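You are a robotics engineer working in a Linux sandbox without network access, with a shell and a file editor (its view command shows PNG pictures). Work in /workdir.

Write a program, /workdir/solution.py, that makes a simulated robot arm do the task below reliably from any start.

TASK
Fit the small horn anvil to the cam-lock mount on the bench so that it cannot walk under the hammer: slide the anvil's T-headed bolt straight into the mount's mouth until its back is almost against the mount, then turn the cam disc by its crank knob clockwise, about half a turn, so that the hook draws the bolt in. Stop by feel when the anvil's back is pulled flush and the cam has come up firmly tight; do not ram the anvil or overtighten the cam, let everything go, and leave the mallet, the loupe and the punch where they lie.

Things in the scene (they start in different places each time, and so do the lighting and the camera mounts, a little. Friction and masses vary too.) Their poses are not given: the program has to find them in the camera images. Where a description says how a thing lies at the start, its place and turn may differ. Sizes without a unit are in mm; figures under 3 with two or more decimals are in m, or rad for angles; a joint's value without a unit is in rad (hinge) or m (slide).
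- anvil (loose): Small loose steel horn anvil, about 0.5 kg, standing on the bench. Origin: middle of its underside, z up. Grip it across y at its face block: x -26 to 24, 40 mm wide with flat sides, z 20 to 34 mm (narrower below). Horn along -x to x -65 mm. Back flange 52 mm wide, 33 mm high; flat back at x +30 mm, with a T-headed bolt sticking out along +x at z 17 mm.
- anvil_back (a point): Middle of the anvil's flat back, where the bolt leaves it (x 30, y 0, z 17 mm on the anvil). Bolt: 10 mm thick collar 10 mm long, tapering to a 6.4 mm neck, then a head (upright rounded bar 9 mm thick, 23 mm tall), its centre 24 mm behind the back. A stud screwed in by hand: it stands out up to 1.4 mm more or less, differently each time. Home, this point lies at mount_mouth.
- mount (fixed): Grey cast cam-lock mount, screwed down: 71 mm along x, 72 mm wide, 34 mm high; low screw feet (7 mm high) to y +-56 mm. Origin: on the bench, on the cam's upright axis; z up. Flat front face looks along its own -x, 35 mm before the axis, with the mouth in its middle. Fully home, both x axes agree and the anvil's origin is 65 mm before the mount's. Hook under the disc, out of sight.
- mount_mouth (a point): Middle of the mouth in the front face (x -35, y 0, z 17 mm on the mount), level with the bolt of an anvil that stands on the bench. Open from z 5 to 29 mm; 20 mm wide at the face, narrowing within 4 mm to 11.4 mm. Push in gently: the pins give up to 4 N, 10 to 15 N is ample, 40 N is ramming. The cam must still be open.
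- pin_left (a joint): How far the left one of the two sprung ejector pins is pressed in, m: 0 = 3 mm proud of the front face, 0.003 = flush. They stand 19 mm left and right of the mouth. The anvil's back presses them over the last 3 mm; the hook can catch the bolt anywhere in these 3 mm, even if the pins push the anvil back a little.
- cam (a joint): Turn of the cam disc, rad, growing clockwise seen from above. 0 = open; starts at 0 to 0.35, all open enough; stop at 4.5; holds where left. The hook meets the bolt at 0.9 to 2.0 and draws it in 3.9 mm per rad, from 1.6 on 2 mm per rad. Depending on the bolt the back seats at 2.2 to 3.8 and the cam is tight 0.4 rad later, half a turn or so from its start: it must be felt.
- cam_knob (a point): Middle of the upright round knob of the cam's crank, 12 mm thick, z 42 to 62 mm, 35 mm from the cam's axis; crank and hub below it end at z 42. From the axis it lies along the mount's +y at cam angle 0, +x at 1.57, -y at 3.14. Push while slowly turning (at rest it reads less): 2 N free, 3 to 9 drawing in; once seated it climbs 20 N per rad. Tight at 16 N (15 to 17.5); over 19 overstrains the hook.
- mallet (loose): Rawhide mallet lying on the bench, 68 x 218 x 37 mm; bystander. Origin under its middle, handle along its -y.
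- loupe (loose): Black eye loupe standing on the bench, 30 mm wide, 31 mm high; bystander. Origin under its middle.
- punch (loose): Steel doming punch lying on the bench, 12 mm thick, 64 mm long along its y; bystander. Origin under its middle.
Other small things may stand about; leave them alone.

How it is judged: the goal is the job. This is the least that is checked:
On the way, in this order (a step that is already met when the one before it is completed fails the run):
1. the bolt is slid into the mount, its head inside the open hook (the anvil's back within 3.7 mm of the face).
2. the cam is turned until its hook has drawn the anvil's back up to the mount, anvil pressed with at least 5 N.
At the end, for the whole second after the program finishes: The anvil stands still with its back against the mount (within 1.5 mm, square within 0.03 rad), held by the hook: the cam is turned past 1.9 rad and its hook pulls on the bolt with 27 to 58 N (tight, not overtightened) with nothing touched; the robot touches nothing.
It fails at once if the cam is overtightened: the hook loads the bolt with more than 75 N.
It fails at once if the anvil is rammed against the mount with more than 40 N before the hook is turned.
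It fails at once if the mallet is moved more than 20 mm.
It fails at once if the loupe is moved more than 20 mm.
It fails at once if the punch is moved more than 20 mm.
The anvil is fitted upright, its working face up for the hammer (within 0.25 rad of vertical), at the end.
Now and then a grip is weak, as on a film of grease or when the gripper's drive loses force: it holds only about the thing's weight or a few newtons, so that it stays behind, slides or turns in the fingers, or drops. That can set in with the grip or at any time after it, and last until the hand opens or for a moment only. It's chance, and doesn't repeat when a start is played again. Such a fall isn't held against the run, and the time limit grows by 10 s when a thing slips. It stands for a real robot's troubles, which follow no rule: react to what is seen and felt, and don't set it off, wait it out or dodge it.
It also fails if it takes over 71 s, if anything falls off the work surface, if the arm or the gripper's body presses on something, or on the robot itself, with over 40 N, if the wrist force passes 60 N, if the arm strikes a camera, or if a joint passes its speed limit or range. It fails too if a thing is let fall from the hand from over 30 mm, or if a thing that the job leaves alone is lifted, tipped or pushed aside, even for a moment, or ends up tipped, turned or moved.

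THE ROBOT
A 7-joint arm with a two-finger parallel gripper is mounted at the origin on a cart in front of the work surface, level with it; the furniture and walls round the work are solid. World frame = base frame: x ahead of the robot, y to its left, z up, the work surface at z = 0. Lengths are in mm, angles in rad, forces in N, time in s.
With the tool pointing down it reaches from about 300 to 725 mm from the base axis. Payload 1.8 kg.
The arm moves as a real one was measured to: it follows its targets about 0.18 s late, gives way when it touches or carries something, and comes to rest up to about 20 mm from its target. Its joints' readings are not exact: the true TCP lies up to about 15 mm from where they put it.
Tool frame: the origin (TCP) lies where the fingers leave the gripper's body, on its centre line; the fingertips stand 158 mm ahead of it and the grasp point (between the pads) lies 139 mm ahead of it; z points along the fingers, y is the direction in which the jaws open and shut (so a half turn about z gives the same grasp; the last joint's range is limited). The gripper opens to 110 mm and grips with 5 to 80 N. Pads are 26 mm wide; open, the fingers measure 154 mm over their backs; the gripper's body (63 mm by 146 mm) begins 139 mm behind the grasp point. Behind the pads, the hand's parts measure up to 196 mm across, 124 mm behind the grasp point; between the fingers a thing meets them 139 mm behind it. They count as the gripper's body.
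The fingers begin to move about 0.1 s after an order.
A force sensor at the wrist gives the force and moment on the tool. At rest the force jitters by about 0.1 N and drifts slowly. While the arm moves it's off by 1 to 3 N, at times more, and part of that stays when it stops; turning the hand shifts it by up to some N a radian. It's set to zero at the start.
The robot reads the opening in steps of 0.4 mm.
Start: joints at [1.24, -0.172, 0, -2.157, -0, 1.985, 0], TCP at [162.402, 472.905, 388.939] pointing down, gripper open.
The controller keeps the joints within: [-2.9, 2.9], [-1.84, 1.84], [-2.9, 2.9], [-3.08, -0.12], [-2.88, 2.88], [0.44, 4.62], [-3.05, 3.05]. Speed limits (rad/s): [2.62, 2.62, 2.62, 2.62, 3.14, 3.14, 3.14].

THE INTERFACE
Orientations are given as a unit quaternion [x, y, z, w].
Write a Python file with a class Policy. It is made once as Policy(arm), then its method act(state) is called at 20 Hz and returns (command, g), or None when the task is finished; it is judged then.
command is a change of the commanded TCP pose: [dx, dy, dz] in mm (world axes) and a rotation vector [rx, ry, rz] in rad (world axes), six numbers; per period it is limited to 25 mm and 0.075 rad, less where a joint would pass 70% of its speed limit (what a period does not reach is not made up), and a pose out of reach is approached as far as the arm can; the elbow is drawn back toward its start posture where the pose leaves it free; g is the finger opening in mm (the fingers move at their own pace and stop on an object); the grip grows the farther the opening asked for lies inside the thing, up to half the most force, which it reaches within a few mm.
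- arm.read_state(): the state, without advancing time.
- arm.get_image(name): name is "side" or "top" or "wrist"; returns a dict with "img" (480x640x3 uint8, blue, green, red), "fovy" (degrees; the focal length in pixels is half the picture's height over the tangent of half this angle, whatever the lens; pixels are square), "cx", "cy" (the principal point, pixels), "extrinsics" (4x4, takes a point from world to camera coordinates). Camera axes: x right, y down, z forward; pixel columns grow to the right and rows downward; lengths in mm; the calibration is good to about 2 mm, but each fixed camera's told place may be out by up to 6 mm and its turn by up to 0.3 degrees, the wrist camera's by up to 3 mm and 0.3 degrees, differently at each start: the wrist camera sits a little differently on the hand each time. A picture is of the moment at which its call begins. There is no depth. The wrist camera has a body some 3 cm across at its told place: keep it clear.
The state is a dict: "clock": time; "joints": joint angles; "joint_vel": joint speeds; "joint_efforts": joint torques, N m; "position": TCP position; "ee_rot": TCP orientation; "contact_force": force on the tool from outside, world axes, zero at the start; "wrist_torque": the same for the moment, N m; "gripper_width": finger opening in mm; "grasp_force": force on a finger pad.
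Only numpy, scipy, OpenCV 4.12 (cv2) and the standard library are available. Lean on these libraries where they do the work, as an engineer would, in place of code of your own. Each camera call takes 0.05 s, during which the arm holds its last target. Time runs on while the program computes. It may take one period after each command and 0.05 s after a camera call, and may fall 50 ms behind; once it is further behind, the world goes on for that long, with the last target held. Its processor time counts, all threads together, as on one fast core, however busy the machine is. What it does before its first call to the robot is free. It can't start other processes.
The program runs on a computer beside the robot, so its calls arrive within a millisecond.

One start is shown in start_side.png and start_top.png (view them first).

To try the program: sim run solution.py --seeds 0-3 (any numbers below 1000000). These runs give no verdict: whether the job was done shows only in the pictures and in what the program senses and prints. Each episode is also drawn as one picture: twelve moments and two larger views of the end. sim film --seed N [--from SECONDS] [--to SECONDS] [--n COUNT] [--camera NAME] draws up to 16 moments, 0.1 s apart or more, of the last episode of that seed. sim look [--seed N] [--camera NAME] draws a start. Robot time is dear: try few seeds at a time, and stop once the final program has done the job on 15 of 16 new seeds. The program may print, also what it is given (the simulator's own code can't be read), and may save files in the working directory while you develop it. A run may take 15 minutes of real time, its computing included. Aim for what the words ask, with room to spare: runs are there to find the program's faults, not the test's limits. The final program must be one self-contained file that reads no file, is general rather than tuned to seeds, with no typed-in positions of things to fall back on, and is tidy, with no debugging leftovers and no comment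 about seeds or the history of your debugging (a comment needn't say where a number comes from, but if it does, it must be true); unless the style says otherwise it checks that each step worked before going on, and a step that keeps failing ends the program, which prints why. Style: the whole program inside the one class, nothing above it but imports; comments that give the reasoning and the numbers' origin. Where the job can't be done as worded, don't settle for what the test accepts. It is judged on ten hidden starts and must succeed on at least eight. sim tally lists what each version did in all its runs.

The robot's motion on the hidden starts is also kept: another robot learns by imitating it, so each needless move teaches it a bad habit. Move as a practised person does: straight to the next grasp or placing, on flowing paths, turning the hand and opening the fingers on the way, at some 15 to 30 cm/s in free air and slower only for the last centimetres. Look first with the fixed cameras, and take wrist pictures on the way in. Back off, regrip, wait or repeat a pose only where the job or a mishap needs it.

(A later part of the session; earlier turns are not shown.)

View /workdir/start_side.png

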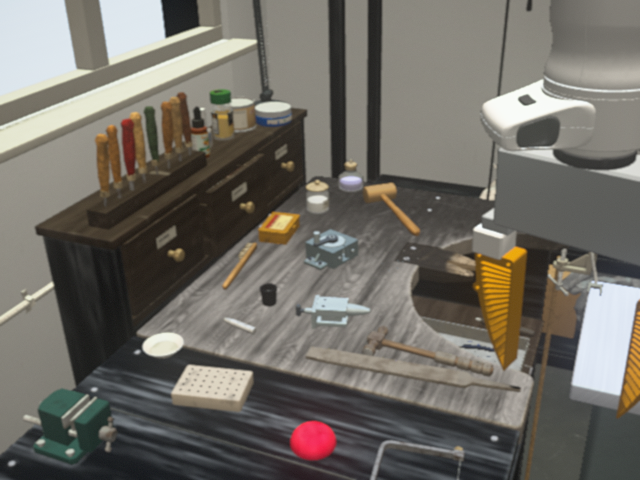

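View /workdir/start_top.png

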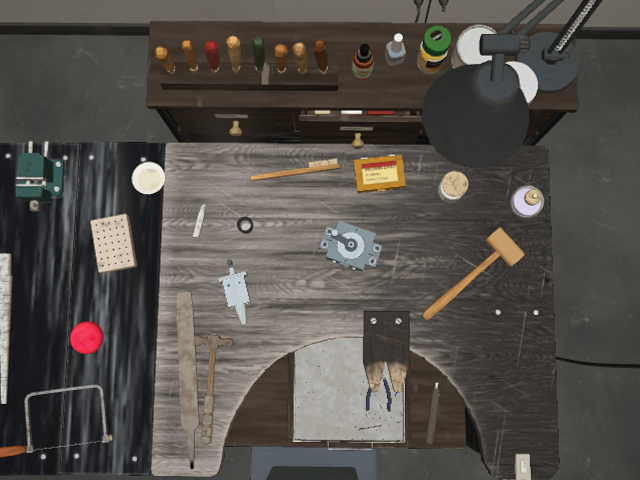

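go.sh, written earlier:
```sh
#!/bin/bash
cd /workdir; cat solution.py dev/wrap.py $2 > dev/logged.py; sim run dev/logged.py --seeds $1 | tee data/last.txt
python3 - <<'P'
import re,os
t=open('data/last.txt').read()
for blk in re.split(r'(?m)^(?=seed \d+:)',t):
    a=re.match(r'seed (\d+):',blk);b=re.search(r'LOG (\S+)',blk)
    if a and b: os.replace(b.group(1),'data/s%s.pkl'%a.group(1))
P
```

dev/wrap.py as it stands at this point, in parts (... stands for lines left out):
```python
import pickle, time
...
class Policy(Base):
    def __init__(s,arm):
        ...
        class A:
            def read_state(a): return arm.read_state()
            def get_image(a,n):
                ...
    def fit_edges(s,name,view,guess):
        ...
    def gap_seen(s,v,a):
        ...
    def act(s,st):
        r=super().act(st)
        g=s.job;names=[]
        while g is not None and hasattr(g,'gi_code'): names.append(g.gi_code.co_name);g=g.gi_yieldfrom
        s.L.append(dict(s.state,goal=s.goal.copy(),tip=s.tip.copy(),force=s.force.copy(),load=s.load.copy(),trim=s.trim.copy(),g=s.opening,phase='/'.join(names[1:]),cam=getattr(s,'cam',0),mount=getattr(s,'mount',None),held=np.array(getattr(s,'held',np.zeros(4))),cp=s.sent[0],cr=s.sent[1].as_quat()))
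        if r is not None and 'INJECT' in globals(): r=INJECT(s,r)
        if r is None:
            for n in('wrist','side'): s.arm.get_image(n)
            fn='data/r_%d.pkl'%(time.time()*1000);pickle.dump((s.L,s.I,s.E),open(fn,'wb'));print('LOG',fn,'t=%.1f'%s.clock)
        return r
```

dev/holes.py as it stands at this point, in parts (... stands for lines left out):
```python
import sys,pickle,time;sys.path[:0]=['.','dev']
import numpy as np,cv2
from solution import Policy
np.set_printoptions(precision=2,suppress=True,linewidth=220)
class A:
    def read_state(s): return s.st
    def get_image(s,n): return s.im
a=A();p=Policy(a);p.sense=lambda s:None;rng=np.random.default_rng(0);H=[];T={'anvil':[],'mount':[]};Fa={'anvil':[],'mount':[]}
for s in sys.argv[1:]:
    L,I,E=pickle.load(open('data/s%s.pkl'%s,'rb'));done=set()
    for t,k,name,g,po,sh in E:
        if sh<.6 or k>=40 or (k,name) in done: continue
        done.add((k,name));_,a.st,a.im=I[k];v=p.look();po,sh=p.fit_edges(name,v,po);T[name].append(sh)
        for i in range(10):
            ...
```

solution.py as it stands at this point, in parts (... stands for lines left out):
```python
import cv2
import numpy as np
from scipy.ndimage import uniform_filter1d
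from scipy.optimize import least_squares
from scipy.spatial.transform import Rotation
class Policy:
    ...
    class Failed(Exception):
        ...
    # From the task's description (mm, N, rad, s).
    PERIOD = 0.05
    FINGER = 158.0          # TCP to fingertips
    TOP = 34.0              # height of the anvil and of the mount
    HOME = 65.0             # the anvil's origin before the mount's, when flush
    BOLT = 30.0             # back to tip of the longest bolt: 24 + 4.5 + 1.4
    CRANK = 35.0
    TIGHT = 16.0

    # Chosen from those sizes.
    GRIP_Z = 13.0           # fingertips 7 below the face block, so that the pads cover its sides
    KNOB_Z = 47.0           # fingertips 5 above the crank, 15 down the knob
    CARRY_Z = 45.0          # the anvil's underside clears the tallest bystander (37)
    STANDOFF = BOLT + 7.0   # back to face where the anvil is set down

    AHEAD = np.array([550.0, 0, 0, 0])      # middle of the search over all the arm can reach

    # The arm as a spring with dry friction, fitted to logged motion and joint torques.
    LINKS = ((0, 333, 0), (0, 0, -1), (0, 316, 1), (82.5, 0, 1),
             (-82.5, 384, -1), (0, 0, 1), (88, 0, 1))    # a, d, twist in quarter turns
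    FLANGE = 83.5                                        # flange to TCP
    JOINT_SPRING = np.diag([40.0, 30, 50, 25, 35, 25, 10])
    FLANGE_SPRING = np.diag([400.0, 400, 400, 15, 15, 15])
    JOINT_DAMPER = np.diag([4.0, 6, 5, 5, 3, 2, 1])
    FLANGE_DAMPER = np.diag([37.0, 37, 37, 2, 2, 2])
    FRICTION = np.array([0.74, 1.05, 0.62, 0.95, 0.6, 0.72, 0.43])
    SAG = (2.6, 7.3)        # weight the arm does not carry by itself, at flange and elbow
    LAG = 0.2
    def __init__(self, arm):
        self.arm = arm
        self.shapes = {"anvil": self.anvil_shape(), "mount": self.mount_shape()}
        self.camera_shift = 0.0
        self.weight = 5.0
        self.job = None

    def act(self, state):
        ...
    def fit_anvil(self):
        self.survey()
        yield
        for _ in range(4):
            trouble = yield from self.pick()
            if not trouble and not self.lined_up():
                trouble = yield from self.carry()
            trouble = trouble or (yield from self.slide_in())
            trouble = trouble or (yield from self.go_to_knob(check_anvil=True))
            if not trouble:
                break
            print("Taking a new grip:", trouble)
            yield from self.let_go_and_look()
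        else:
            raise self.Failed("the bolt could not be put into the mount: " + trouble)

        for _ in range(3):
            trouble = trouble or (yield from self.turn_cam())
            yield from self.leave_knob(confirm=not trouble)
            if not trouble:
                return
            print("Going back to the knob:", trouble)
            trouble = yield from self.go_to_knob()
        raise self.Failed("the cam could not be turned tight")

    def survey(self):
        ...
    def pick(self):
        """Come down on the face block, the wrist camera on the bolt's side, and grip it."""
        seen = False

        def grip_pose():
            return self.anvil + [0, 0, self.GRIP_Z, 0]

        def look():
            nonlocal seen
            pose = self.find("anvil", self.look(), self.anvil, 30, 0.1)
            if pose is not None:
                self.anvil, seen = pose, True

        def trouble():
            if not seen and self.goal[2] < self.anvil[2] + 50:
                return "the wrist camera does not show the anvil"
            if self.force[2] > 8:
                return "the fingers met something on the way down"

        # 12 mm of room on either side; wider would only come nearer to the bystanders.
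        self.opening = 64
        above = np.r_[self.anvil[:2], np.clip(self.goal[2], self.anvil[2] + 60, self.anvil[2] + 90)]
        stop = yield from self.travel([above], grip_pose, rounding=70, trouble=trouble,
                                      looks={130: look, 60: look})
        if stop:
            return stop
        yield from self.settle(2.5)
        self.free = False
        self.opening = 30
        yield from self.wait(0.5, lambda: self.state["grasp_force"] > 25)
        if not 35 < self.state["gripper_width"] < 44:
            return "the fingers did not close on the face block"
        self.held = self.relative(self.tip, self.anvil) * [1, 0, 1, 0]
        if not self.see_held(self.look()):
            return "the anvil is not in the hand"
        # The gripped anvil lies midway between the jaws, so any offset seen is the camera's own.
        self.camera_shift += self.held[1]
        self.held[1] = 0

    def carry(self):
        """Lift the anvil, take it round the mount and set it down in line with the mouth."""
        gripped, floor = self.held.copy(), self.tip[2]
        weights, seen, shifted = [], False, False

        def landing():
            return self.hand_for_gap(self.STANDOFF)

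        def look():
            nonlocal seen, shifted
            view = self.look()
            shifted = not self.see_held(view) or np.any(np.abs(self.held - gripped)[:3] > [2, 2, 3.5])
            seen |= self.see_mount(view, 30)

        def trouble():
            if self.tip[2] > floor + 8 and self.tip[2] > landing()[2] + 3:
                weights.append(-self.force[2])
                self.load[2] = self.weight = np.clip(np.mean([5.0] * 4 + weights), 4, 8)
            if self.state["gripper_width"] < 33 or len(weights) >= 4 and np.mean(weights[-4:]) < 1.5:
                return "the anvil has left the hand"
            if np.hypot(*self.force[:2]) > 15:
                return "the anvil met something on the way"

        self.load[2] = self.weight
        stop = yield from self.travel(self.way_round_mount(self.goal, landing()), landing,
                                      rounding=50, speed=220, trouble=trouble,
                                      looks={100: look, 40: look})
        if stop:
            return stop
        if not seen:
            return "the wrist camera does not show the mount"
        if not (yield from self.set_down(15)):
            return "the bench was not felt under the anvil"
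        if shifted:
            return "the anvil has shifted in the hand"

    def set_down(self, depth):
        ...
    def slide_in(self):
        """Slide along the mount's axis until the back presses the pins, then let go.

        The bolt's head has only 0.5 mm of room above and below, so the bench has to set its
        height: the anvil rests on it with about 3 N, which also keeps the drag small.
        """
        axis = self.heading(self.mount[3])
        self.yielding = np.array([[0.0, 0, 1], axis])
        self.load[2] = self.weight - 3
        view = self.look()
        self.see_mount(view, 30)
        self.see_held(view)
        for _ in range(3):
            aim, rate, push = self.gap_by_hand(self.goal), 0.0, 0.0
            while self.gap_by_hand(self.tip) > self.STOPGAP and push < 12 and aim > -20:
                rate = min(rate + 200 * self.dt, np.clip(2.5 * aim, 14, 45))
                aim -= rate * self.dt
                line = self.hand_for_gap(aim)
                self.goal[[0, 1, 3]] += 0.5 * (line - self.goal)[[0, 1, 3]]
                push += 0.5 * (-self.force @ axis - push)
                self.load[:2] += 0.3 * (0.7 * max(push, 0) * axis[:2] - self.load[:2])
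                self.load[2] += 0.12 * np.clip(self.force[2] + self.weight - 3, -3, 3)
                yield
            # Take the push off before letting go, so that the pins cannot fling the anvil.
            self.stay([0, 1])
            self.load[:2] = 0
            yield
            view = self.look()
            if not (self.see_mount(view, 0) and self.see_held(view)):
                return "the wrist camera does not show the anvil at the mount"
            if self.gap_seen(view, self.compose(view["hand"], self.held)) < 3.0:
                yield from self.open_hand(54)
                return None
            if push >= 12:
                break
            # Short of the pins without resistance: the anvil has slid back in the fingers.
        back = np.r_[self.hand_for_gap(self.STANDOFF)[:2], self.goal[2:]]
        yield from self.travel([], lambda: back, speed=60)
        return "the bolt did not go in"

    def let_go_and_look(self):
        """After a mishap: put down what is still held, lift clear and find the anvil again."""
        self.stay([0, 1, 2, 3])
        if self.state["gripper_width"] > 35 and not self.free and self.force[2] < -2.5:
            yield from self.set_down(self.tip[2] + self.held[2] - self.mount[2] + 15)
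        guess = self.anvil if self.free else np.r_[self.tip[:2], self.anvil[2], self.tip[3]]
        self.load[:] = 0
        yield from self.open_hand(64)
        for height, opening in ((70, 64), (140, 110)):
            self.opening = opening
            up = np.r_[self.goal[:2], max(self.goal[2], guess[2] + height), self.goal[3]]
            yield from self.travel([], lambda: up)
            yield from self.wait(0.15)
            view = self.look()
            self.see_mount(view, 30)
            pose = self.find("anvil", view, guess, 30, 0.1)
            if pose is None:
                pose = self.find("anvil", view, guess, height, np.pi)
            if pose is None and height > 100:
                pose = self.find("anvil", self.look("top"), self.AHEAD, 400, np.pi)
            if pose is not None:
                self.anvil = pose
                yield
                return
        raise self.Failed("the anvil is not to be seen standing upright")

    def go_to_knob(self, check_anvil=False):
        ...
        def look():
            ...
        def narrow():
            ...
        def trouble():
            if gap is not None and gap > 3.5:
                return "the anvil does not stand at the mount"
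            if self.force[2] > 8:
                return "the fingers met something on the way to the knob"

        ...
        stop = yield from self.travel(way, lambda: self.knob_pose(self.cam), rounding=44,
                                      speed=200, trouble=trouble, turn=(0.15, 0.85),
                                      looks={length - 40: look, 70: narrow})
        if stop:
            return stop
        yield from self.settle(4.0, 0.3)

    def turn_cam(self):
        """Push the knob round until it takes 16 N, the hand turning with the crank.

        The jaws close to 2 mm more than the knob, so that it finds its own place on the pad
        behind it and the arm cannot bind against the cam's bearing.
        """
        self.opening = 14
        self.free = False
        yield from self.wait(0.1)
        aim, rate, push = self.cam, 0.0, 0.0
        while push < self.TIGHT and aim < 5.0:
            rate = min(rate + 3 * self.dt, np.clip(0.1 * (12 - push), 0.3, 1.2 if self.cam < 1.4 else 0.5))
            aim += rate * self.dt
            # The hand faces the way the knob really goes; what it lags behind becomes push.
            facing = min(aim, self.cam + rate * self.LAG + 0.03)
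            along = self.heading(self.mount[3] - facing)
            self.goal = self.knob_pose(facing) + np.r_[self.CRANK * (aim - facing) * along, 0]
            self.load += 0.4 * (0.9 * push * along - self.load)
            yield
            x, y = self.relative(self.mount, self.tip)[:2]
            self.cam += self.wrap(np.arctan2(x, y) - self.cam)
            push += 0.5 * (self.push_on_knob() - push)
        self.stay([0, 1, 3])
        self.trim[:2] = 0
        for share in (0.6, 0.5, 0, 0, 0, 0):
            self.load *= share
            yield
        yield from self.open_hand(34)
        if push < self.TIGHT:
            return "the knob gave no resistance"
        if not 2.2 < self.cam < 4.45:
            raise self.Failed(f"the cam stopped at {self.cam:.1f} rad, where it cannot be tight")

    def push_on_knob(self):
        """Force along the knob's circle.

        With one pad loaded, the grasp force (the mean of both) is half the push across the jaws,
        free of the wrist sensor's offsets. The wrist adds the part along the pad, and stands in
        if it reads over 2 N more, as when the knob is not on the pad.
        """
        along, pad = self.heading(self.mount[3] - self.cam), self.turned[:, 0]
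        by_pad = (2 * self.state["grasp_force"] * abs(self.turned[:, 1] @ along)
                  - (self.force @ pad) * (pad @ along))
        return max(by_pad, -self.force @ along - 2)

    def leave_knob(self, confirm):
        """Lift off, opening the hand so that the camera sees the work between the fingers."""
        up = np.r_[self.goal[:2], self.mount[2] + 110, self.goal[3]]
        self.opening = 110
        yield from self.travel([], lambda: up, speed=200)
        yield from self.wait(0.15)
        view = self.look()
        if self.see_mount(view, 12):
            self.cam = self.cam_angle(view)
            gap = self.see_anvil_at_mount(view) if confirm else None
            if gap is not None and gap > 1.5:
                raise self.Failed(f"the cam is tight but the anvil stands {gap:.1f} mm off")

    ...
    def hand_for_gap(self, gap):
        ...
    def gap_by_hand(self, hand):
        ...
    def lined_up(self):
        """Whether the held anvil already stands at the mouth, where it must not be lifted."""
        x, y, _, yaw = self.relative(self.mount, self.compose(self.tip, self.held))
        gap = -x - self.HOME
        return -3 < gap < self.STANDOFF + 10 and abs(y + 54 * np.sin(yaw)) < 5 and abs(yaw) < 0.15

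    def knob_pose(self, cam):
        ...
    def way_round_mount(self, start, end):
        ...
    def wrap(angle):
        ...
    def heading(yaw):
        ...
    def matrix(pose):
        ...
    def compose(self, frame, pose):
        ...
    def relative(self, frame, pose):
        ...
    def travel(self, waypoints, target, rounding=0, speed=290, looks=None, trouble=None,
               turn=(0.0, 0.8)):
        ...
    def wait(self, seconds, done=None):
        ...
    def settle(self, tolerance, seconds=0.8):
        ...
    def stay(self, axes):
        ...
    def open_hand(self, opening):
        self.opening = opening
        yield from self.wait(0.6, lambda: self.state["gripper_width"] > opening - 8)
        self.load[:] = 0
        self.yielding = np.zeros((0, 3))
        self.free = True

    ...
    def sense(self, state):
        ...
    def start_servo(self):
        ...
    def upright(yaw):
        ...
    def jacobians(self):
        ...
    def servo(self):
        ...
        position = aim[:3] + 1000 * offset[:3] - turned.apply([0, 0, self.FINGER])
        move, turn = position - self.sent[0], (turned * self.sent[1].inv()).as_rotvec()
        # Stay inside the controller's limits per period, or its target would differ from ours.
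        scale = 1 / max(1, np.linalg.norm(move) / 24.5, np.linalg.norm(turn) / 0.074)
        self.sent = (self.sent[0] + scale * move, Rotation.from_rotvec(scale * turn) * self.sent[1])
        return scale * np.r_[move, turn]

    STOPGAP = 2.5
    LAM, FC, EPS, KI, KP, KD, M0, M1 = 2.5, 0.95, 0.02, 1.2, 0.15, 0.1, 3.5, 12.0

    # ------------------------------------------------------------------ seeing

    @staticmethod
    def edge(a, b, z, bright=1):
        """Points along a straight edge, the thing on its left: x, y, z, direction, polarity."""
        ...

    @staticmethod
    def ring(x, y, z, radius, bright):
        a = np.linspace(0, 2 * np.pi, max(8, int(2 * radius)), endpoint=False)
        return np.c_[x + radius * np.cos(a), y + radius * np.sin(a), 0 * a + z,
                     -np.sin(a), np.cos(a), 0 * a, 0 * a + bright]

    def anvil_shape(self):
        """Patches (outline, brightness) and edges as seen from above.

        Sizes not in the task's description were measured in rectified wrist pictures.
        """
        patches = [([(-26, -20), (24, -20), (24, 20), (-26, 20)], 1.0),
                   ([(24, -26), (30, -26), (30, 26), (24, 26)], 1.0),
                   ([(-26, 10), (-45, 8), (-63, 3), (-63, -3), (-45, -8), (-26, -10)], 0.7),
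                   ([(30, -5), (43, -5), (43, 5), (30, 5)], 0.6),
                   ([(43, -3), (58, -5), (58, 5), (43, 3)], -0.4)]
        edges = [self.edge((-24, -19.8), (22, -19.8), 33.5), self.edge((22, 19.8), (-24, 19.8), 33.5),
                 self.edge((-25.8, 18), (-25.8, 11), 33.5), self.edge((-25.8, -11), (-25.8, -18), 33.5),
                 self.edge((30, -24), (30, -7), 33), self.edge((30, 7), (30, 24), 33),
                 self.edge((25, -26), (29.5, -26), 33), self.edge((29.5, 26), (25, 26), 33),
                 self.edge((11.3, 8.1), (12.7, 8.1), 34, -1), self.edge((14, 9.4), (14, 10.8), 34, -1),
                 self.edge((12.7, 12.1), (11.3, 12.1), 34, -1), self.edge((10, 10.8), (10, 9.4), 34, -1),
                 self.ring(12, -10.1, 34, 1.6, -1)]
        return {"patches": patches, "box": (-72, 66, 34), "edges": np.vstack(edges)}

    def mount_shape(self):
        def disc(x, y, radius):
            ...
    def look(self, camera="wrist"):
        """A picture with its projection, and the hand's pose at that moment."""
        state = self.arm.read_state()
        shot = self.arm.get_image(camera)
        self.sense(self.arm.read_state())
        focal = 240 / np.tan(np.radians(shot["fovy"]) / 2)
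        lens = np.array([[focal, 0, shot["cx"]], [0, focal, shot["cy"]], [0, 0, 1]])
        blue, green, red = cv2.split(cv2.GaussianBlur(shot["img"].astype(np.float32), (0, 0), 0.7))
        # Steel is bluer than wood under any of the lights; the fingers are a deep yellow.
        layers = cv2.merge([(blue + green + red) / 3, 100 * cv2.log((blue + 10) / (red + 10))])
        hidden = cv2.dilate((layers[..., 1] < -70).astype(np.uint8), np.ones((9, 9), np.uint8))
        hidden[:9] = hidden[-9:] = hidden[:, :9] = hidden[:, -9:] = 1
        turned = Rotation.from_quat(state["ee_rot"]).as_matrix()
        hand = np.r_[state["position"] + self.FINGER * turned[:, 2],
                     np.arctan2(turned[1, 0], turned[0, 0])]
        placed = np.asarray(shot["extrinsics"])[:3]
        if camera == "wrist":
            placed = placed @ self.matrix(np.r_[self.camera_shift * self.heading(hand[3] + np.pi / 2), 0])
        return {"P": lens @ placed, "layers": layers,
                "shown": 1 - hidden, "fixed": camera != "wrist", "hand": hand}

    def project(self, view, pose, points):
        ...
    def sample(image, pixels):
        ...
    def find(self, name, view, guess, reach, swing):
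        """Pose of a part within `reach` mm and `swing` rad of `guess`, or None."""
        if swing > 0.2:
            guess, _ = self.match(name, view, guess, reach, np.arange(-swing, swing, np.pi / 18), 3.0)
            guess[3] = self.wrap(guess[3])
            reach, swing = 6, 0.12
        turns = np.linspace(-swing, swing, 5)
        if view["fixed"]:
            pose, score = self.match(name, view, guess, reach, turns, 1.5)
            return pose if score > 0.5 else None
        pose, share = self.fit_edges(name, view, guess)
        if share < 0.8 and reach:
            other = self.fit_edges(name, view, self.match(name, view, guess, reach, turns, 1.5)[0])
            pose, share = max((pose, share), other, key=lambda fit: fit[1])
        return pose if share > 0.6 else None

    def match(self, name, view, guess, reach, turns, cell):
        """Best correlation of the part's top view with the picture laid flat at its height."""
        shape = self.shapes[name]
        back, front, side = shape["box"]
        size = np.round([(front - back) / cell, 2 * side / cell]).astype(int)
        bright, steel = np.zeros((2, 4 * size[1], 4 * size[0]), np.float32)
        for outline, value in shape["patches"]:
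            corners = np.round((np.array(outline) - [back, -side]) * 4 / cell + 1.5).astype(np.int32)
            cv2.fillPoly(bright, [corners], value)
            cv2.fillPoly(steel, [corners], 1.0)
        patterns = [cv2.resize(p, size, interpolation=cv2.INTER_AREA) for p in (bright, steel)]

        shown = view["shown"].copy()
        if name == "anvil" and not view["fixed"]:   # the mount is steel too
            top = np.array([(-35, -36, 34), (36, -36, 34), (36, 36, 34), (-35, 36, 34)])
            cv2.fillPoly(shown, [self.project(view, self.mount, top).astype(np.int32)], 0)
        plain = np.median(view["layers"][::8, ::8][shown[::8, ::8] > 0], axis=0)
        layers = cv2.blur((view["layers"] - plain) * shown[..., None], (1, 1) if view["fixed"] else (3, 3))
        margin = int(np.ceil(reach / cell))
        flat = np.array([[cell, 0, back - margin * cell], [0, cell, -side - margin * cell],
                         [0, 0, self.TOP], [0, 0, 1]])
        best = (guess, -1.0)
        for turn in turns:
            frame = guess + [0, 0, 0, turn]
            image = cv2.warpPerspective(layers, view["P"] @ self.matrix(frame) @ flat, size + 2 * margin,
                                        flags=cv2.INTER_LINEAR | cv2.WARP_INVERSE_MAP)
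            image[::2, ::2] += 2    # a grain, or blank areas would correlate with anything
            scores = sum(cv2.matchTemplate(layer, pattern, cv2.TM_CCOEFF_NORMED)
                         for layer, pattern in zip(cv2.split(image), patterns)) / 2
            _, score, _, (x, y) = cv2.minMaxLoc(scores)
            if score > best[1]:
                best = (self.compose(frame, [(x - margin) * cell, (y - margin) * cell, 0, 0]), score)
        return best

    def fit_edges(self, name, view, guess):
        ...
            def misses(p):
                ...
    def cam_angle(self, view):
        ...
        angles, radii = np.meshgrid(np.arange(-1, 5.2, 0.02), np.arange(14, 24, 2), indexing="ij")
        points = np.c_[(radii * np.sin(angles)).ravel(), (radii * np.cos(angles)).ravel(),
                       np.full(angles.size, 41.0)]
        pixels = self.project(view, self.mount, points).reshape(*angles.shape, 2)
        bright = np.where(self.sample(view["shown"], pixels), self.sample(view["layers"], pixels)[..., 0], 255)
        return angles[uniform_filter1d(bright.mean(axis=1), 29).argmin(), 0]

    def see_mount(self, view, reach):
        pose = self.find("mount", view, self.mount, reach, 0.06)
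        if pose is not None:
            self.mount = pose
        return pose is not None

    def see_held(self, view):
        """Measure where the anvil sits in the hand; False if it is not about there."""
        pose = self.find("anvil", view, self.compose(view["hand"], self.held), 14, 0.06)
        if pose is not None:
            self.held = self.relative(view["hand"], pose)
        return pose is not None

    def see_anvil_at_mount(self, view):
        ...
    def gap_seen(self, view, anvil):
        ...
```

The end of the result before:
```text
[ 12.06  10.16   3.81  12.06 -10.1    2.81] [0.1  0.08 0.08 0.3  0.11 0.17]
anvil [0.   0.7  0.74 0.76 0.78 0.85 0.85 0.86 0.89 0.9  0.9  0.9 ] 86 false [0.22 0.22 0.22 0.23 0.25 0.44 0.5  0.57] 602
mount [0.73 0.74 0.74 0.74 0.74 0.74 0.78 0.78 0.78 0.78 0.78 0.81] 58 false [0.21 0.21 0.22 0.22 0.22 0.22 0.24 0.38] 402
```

```bash
cd /workdir; python3 - <<'E'
s=open('solution.py').read()
def rep(a,b):
    global s
    assert a in s,a
    s=s.replace(a,b,1)
rep("""            trouble = trouble or (yield from self.go_to_knob(check_anvil=True))
            if not trouble:
                break
""","""            if not trouble:
                trouble = yield from self.go_to_knob(check_anvil=True)
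                if trouble != self.NOT_HOME:
                    break
""")
rep("""                return "the anvil does not stand at the mount"
""","""                return self.NOT_HOME
""")
rep("""    # The arm as a spring""","""    NOT_HOME = "the anvil has not stayed at the mount"

    # The arm as a spring""")
rep("""        self.held[1] = 0
""","""        self.held[1] = 0
        self.gripped = self.held.copy()
""")
rep("""        gripped, floor = self.held.copy(), self.tip[2]
        weights, seen, shifted = [], False, False
""","""        floor, weights, seen = self.tip[2], [], False
""")
rep("nonlocal seen, shifted","nonlocal seen")
rep("""            shifted = not self.see_held(view) or np.any(np.abs(self.held - gripped)[:3] > [2, 2, 3.5])
""","""            self.see_held(view)
""")
rep("if np.hypot(*self.force[:2]) > 15:","if np.linalg.norm(self.force) > 18:")
rep("""        if shifted:
            return "the anvil has shifted in the hand"
""","")
rep("""        self.see_mount(view, 30)
        self.see_held(view)
""","""        self.see_mount(view)
        # An anvil that has slid in the air has most likely tipped as well.
        if not self.see_held(view) or np.any(np.abs(self.held - self.gripped)[:3] > [2, 2, 4]):
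            return "the anvil has shifted in the hand"
""")
import re
s=re.sub(r"self\.see_mount\(view, \d+\)","self.see_mount(view)",s)
rep("""    def see_mount(self, view, reach):
        pose = self.find("mount", view, self.mount, reach, 0.06)""","""    def see_mount(self, view):
        pose = self.find("mount", view, self.mount, 30, 0.06)""")
rep("if share < 0.8 and reach:","if share < 0.8:")
rep("self.STOPGAP","2.0");rep("    STOPGAP = 2.5\n","")
rep("""        self.stay([0, 1, 2, 3])
        if self.state""","""        guess = self.anvil if self.free else np.r_[self.tip[:2], self.anvil[2], self.tip[3]]
        if np.linalg.norm(self.force) > 8:
            self.stay([0, 1, 2, 3])
        if self.state""")
rep("""        guess = self.anvil if self.free else np.r_[self.tip[:2], self.anvil[2], self.tip[3]]
        self.load[:] = 0
""","""        self.load[:] = 0
""")
rep("((70, 64), (140, 110))","((80, 64), (140, 110))")
rep("guess, height, np.pi)","guess, 1.2 * height, np.pi)")
rep("""        gap = -x - self.HOME
        return -3 < gap < self.STANDOFF + 10 and abs(y + 54 * np.sin(yaw)) < 5 and abs(yaw) < 0.15
""","""        gap, head = -x - self.HOME, abs(y + 54 * np.sin(yaw))
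        return (-3 < gap < self.BOLT and head < 10
                or -3 < gap < self.STANDOFF + 10 and head < 5 and abs(yaw) < 0.15)
""")
rep("- 2.85)","- 2.95)")
rep("    TIGHT = 16.0\n","    SEATED = 8.0            # push on the knob: 16 N less 0.4 rad at 20 N per rad\n    TIGHT = 15.0            # the push still rises a little, towards 16 N, while the arm stops\n")
rep("        self.weight = 5.0\n","        self.weight = 5.0\n        self.seated_at = np.inf\n")
a=s.index("    def turn_cam(self):");b=s.index("    def push_on_knob")
s=s[:a]+'''    def turn_cam(self):
        """Push the knob round until the cam is tight, the hand turning with the crank.

        The jaws close to 2 mm more than the knob, so that it finds its own place on the pad
        behind it and the arm cannot bind against the cam's bearing.

        Under load the cam sticks and slips, and the push can sag by 4 N while the hook goes on
        tightening. So the turn also ends 0.7 rad of the hand's way past seating, 0.1 of it flex.
        Pulling tests on the anvil put the hook at about 45 N there, the middle of tight.
        """
        self.opening = 14
        self.free = False
        yield from self.wait(0.1)
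        start = aim = self.cam
        rate, push, strongest, trouble = 0.0, 0.0, 0.0, None
        while push < self.TIGHT and self.cam < self.seated_at + 0.7 and not trouble:
            rate = min(rate + 3 * self.dt, np.clip(0.1 * (self.TIGHT - push), 0.3, 1.2))
            aim += rate * self.dt
            # The hand faces the way the knob really goes; what it lags behind becomes push.
            facing = min(aim, self.cam + rate * self.LAG + 0.03)
            along = self.heading(self.mount[3] - facing)
            self.goal = self.knob_pose(facing) + np.r_[self.CRANK * (aim - facing) * along, 0]
            self.load += 0.4 * (0.9 * push * along - self.load)
            yield
            x, y = self.relative(self.mount, self.tip)[:2]
            self.cam += self.wrap(np.arctan2(x, y) - self.cam)
            push += 0.7 * (self.push_on_knob() - push)
            strongest = max(strongest, push)
            if push > self.SEATED and self.cam > 1.9:
                self.seated_at = min(self.seated_at, self.cam)
            if self.cam > start + 0.8 and strongest < 1 or aim > 5.2:
                trouble = "the knob is not felt between the fingers"
            if self.cam > start + 0.5 and self.state["gripper_width"] > 18:
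                trouble = "the jaws have given way"
        # Ease off before opening: the arm is stretched by some 30 mm and would spring forward.
        self.stay([0, 1, 3])
        self.trim[:2] = 0
        for share in (0.5, 0.4, 0, 0, 0, 0):
            self.load *= share
            yield
        yield from self.open_hand(34)
        # A tightening hook builds up over tenths of a radian; a jam or the end stop comes at once.
        if not trouble and self.cam < self.seated_at + 0.2:
            self.jammed = True
        return trouble

'''+s[b:]
rep("""        if not trouble and self.cam < self.seated_at + 0.2:
            self.jammed = True
""","""        if not trouble and self.cam < self.seated_at + 0.2:
            raise self.Failed(f"the cam has jammed at {self.cam:.1f} rad without drawing tight")
""")
rep("self.mount[2] + 110","self.mount[2] + 100")
open('solution.py','w').write(s)
E
sed -i "s/print('LOG',fn,'t=%.1f'%s.clock)/print('seat %.2f peak %.1f'%(s.seated_at,max(2*l['grasp_force'] for l in s.L if 'turn_cam' in l['phase'] or l is s.L[0])),'LOG',fn,'t=%.1f'%s.clock)/" dev/wrap.py
dev/go.sh 6; dev/go.sh 16;  python3 dev/show.py 6 >/dev/null; ls -t pics | head -3
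```

View /workdir/m.png

```text
seed 6: ran (17.87 s, 0.32 s of it while the program computed)
  peaks (forces smoothed over 0.04 s; joint_speed as a share of its limit): {'wrist_N': 15.03, 'joint_speed': 0.44}
  printed:
    8.17 gap 1.34  yaw 0.001 cam 0.06
    8.67 gap 1.10  yaw 0.004 cam 0.04
    16.47 gap 0.01  yaw -0.003 cam 3.92
    seat 3.28 peak 14.9 LOG data/r_1799219627645.pkl t=16.5
seed 6 drawn, picture: /workdir/pics/film_12_6.png
1 run
seed 16: ran (12.93 s, 0.33 s of it while the program computed)
  peaks (forces smoothed over 0.04 s; joint_speed as a share of its limit): {'wrist_N': 4.9, 'joint_speed': 0.25}
  printed:
    Taking a new grip: the anvil is not in the hand
    Taking a new grip: the anvil is not in the hand
    Taking a new grip: the anvil is not in the hand
    Taking a new grip: the anvil is not in the hand
    Stopped: the bolt could not be put into the mount: the anvil is not in the hand
    seat inf peak 0.0 LOG data/r_1799219648228.pkl t=11.5
seed 16 drawn, picture: /workdir/pics/film_13_16.png
1 run
film_13_16.png
film_12_6.png
film_11_17.png
```

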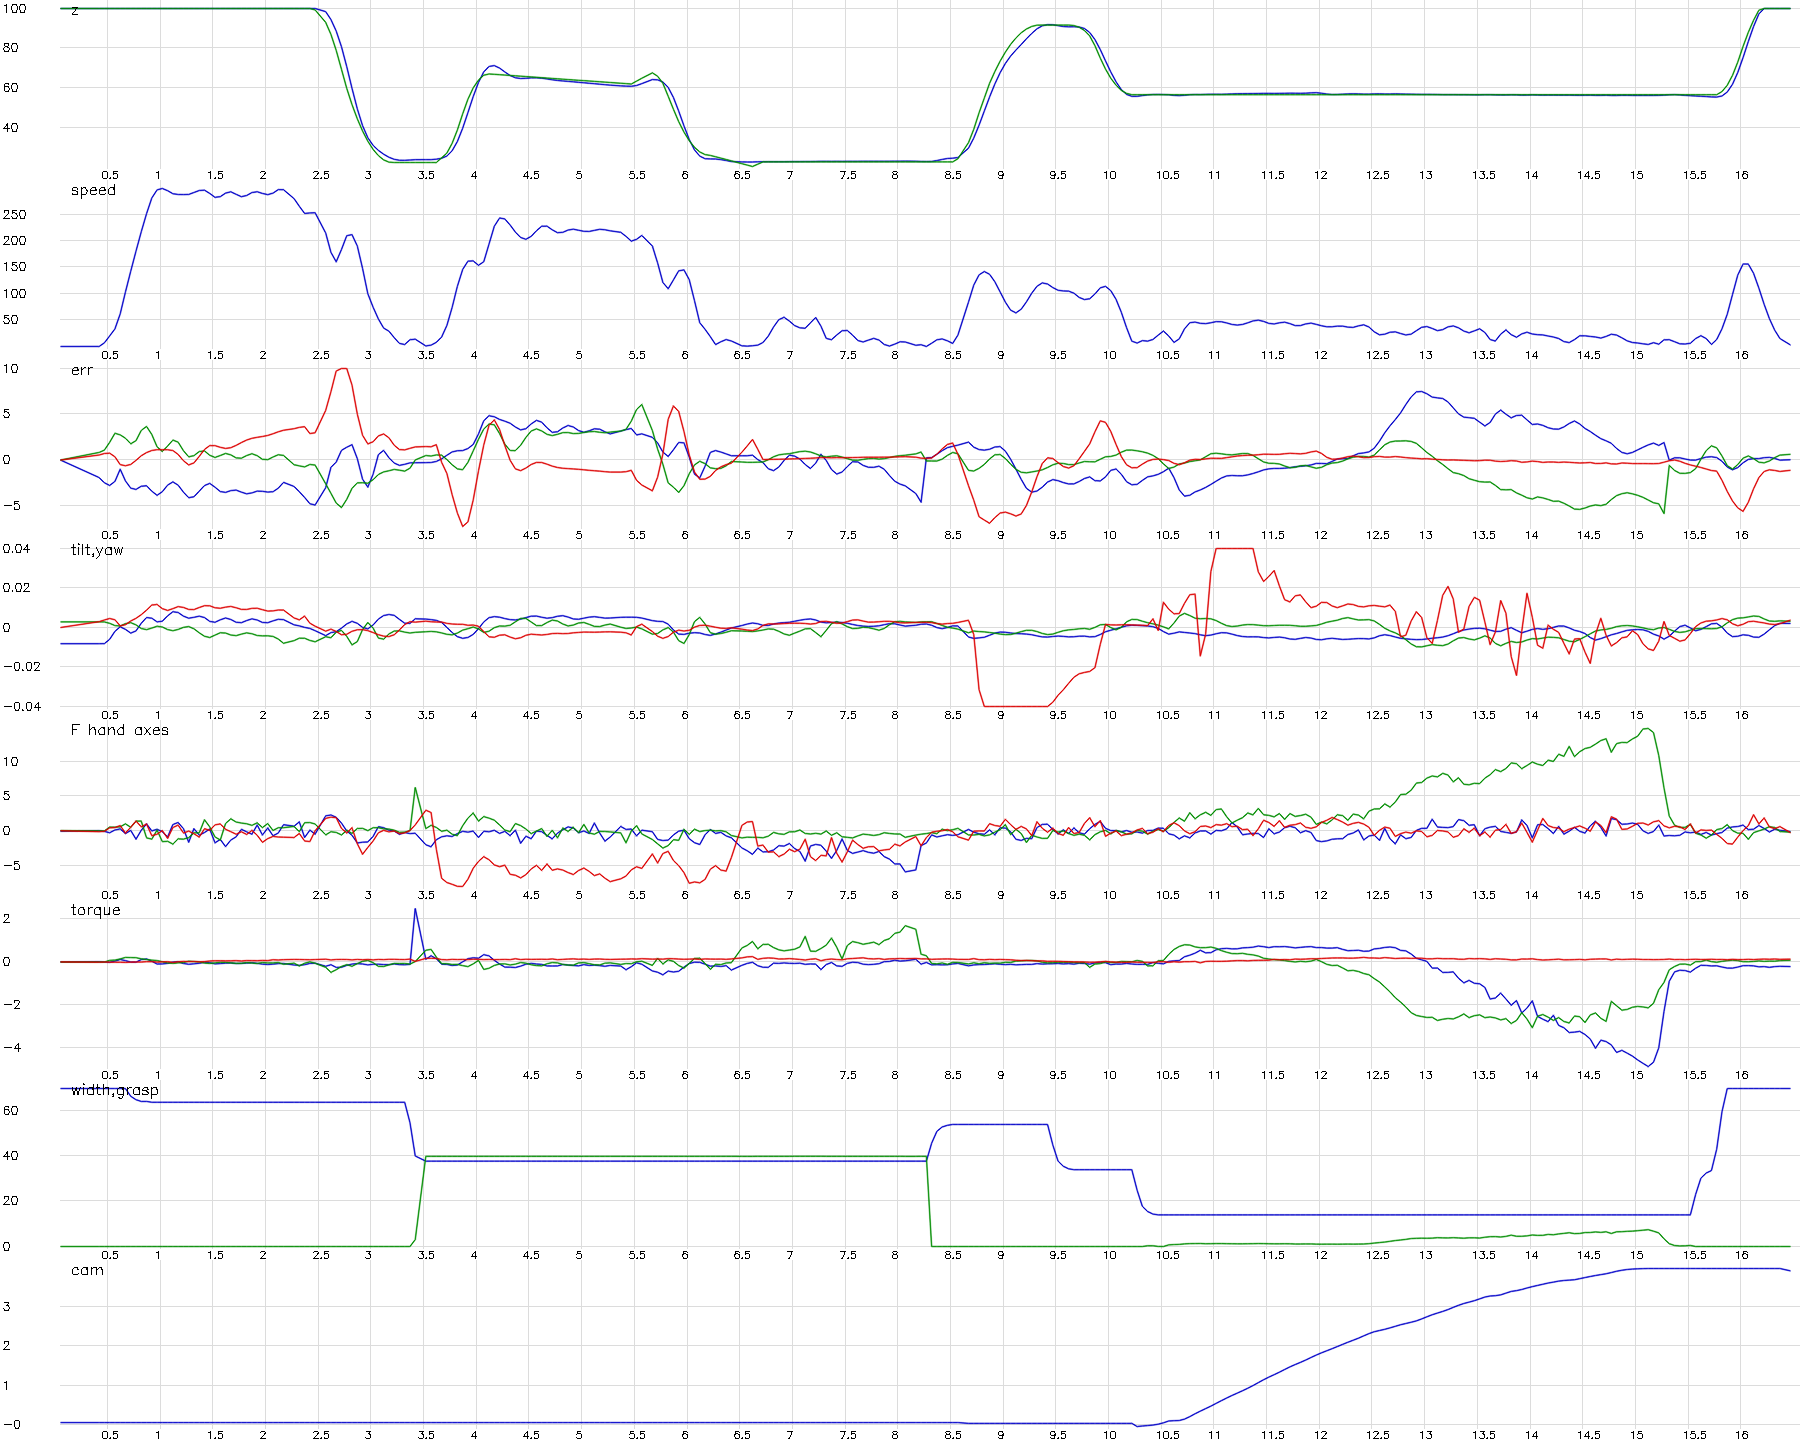

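```bash
cd /workdir; python3 dev/show.py 16 | grep share | head; python3 - <<'E'
import cv2
m=cv2.imread('/workdir/m2.png');cv2.imwrite('/workdir/m2.png',m[:400])
E
```

View /workdir/m2.png

View /workdir/pics/film_12_6.png

```text
  2.38 im1 anvil [587.74 112.72   0.35] 0.462 share 0.00 moved [ 4.4  -3.53  0.35]
  2.38 im1 anvil [594.78 114.1    9.96] 0.462 share 0.94 moved [-0.64  1.88  9.96]
  2.73 im2 anvil [593.83 112.51   5.66] 0.462 share 1.00 moved [-0.95 -1.58 -4.3 ]
  3.63 im3 anvil [593.39 113.71   6.22] 0.459 share 0.50 moved [-0.35  1.02  0.56]
  3.63 im3 anvil [593.39 113.71   6.22] 0.459 share 0.50 moved [-0.35  1.02  0.56]
  4.73 im4 mount [ 623.36 -154.58    0.  ] -0.115 share 0.00 moved [0. 0. 0.]
  4.73 im4 mount [ 632.32 -128.03    0.  ] -0.055 share 0.00 moved [0. 0. 0.]
  4.73 im4 anvil [594.26 111.8    6.12] 0.468 share 1.00 moved [ 1.04 -0.56  0.46]
  4.88 im5 anvil [593.99 111.77   5.16] 0.465 share 1.00 moved [-0.27 -0.03 -0.96]
  4.98 im6 anvil [594.3  111.83   5.88] 0.471 share 1.00 moved [0.31 0.06 0.72]
```

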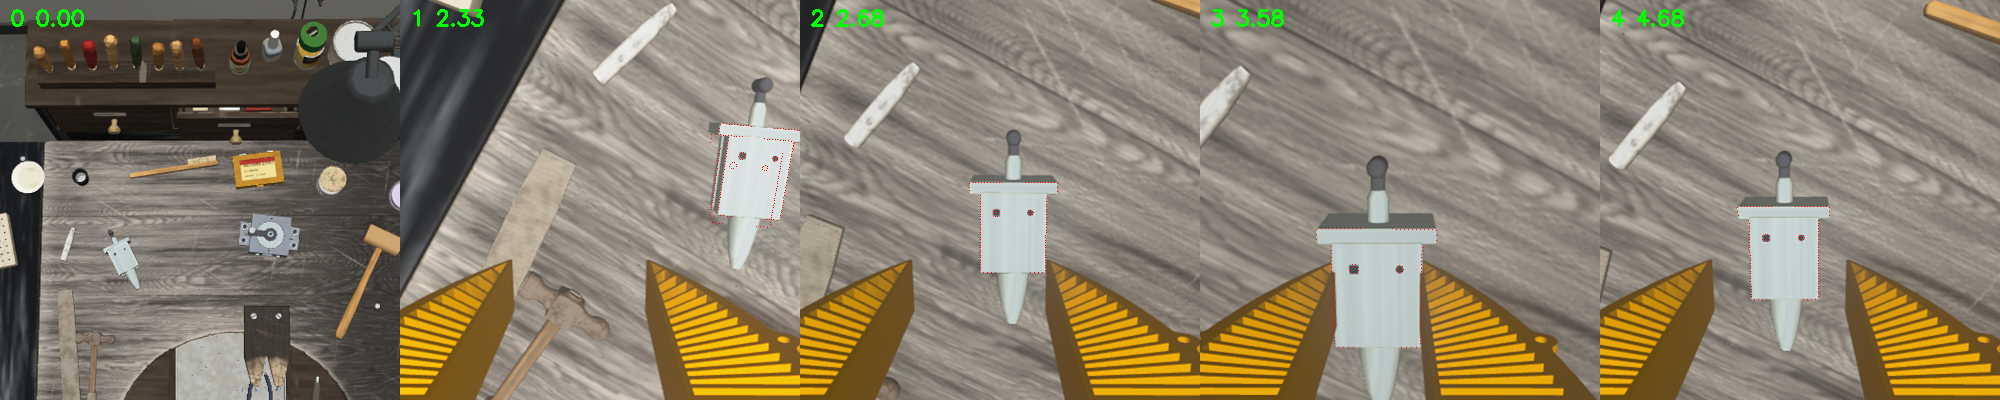

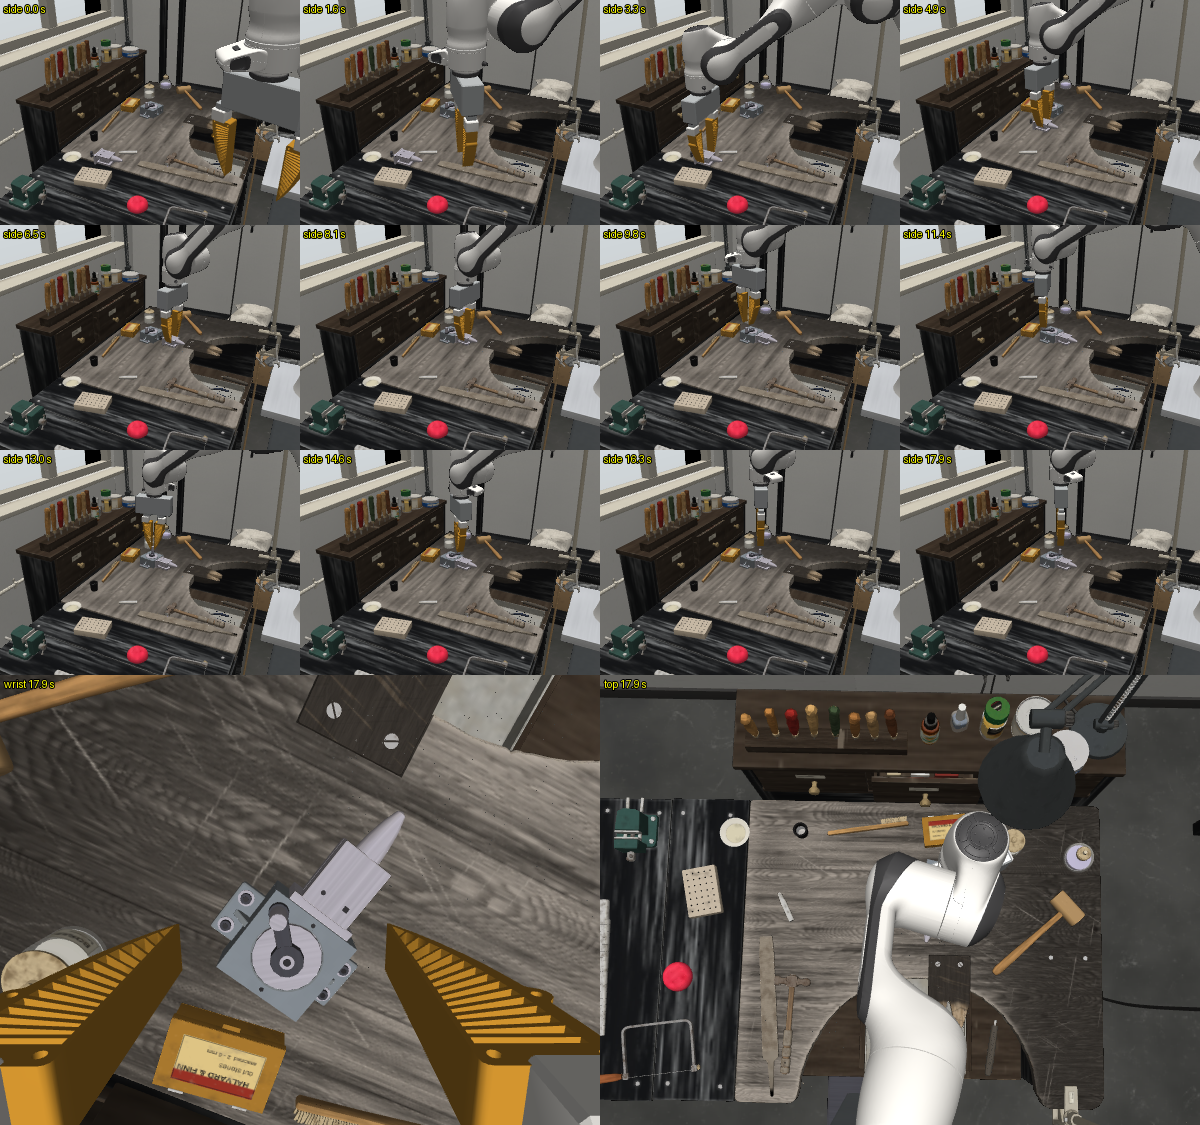

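```bash
cd /workdir; cat > dev/dbg.py <<'E'
import sys,pickle;sys.path[:0]=['.','dev']
import numpy as np,cv2
from solution import Policy
class A:
    def read_state(s): return s.st
    def get_image(s,n): return s.im
a=A();p=Policy(a);p.sense=lambda s:None;out=[]
for arg in sys.argv[1:]:
    s,k=arg.split(':');k=int(k);L,I,E=pickle.load(open('data/s%s.pkl'%s,'rb'));_,a.st,a.im=I[k];v=p.look()
    e=[e for e in E if e[1]==k and e[2]=='anvil'][-1];loc={}
    def tr(f,ev,x):
        if f.f_code.co_name=='fit_edges' and ev=='return': loc.update(f.f_locals)
    sys.setprofile(tr);po,sh=p.fit_edges('anvil',v,e[4]);sys.setprofile(None);print(sh,[(loc['agree'][g].sum(),g.sum()) for g in loc['groups']])
    im=a.im['img'].copy();im[v['shown']==0]//=2;im=cv2.resize(im,None,fx=5,fy=5,interpolation=cv2.INTER_CUBIC)
    for u,ok in zip(loc['found'],loc['agree']): cv2.circle(im,tuple((u*5+2).astype(int)),2,(0,200,0) if ok else (0,0,255),-1)
    out.append(im[1000:1850,1130:1880])
cv2.imwrite('m2.png',np.hstack(out))
E
python3 dev/dbg.py 16:3 17:7; sim film --seed 6 --from 11.2 --to 13.7 --n 6 --camera top
```

View /workdir/m2.png

```text
0.5 [(np.int64(30), np.int64(60)), (np.int64(36), np.int64(36)), (np.int64(16), np.int64(16))]
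0.7368421052631579 [(np.int64(14), np.int64(19)), (np.int64(35), np.int64(36)), (np.int64(16), np.int64(16))]
picture: /workdir/pics/part_1_6.png
```

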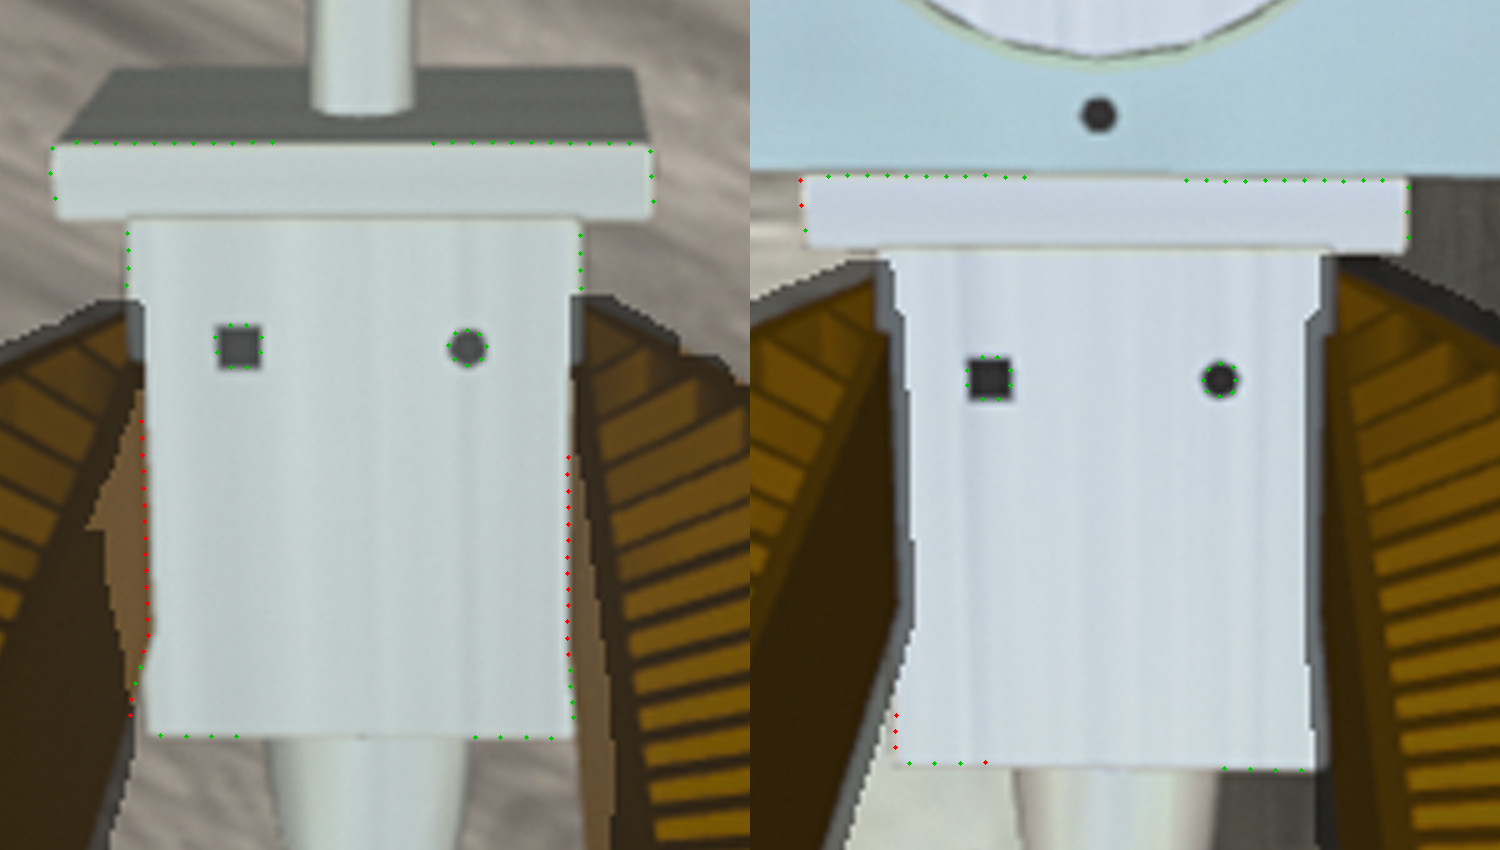

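```bash
cd /workdir; python3 - <<'E'
s=open('solution.py').read()
def rep(a,b):
    global s
    assert a in s,a
    s=s.replace(a,b,1)
rep("""        self.shapes = {"anvil": self.anvil_shape(), "mount": self.mount_shape()}
""","""        self.shapes = {"anvil": self.anvil_shape(-24), "held": self.anvil_shape(18),
                       "mount": self.mount_shape()}
""")
rep("def anvil_shape(self):","def anvil_shape(self, sides_from):")
rep("""        Sizes not in the task's description were measured in rectified wrist pictures.
""","""        Sizes not in the task's description were measured in rectified wrist pictures. The sides
        count only from x = `sides_from` on, as the pads cover the rest of a held anvil's.
""")
rep("self.edge((-24, -19.8), (22, -19.8), 33.5), self.edge((22, 19.8), (-24, 19.8), 33.5),","self.edge((sides_from, -19.8), (23, -19.8), 33.5),\n                 self.edge((23, 19.8), (sides_from, 19.8), 33.5),")
rep('if name == "anvil" and not view','if name != "mount" and not view')
rep('self.find("anvil", view, self.compose(view["hand"], self.held)','self.find("held", view, self.compose(view["hand"], self.held)')
rep("layers[..., 1] < -70","layers[..., 1] < -55")
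rep("    SEATED = 8.0            # push on the knob: 16 N less 0.4 rad at 20 N per rad\n","    SEATED = 9.5            # push on the knob, just over the most that drawing in takes\n")
rep("self.seated_at + 0.7 ","self.seated_at + 0.55 ")
rep("also ends 0.7 rad of the hand's way past seating, 0.1 of it flex.","also ends when the hand has gone 0.55 rad past seating.")
rep("self.seated_at + 0.2:","self.seated_at + 0.15:")
open('solution.py','w').write(s)
E
sed -i "s/done.add((k,name));_,a.st,a.im=I\[k\];/done.add((k,name));_,a.st,a.im=I[k];name='held' if name!='mount' and a.st['grasp_force']>20 else name;/; s/T={'anvil':\[\],/T={'held':[],'anvil':[],/; s/Fa={'anvil':\[\],/Fa={'held':[],'anvil':[],/; s/if sh<.6 or/if sh<.49 or/" dev/holes.py; python3 dev/holes.py 0 1 17 16 6
python3 - <<'E'
import pickle,numpy as np,cv2
for s in (0,1,6,16,17):
    L,I,E=pickle.load(open('/workdir/data/s%d.pkl'%s,'rb'));im=I[0][2];g=cv2.cvtColor(im['img'],cv2.COLOR_BGR2GRAY)
    print(s,L[-1]['mount'].round(1),np.linalg.inv(im['extrinsics'])[:3,3].round(0))
E
```

View /workdir/pics/part_1_6.png

```text
[ 12.01  10.18   3.73  11.94 -10.02   2.71] [0.12 0.13 0.1  0.44 0.15 0.26]
held [0.71 0.76 0.88 0.88 0.89 0.89 0.89 0.89 0.89 0.89 0.89 0.9 ] 77 false [0.23 0.23 0.24 0.25 0.26 0.27 0.27 0.31] 606
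anvil [0.   0.89 0.89 0.92 0.92 0.94 0.94 0.97 0.97 0.99 1.   1.  ] 34 false [0.19 0.19 0.19 0.19 0.19 0.21 0.25 0.75] 222
mount [0.72 0.73 0.74 0.74 0.74 0.74 0.74 0.74 0.78 0.78 0.78 0.78] 64 false [0.21 0.21 0.22 0.22 0.22 0.22 0.24 0.38] 438
0 [ 5.191e+02  6.450e+01  8.900e+00 -2.000e-01] [ 437.  -18. 1363.]
1 [ 6.142e+02 -5.770e+01  6.800e+00  2.000e-01] [ 437.  -29. 1359.]
6 [ 6.517e+02 -1.347e+02  1.110e+01 -2.000e-01] [ 420.  -48. 1384.]
16 [ 6.234e+02 -1.546e+02  0.000e+00 -1.000e-01] [ 410.  -36. 1388.]
17 [ 531.1 -111.9    7.6   -0. ] [ 434.  -22. 1354.]
```

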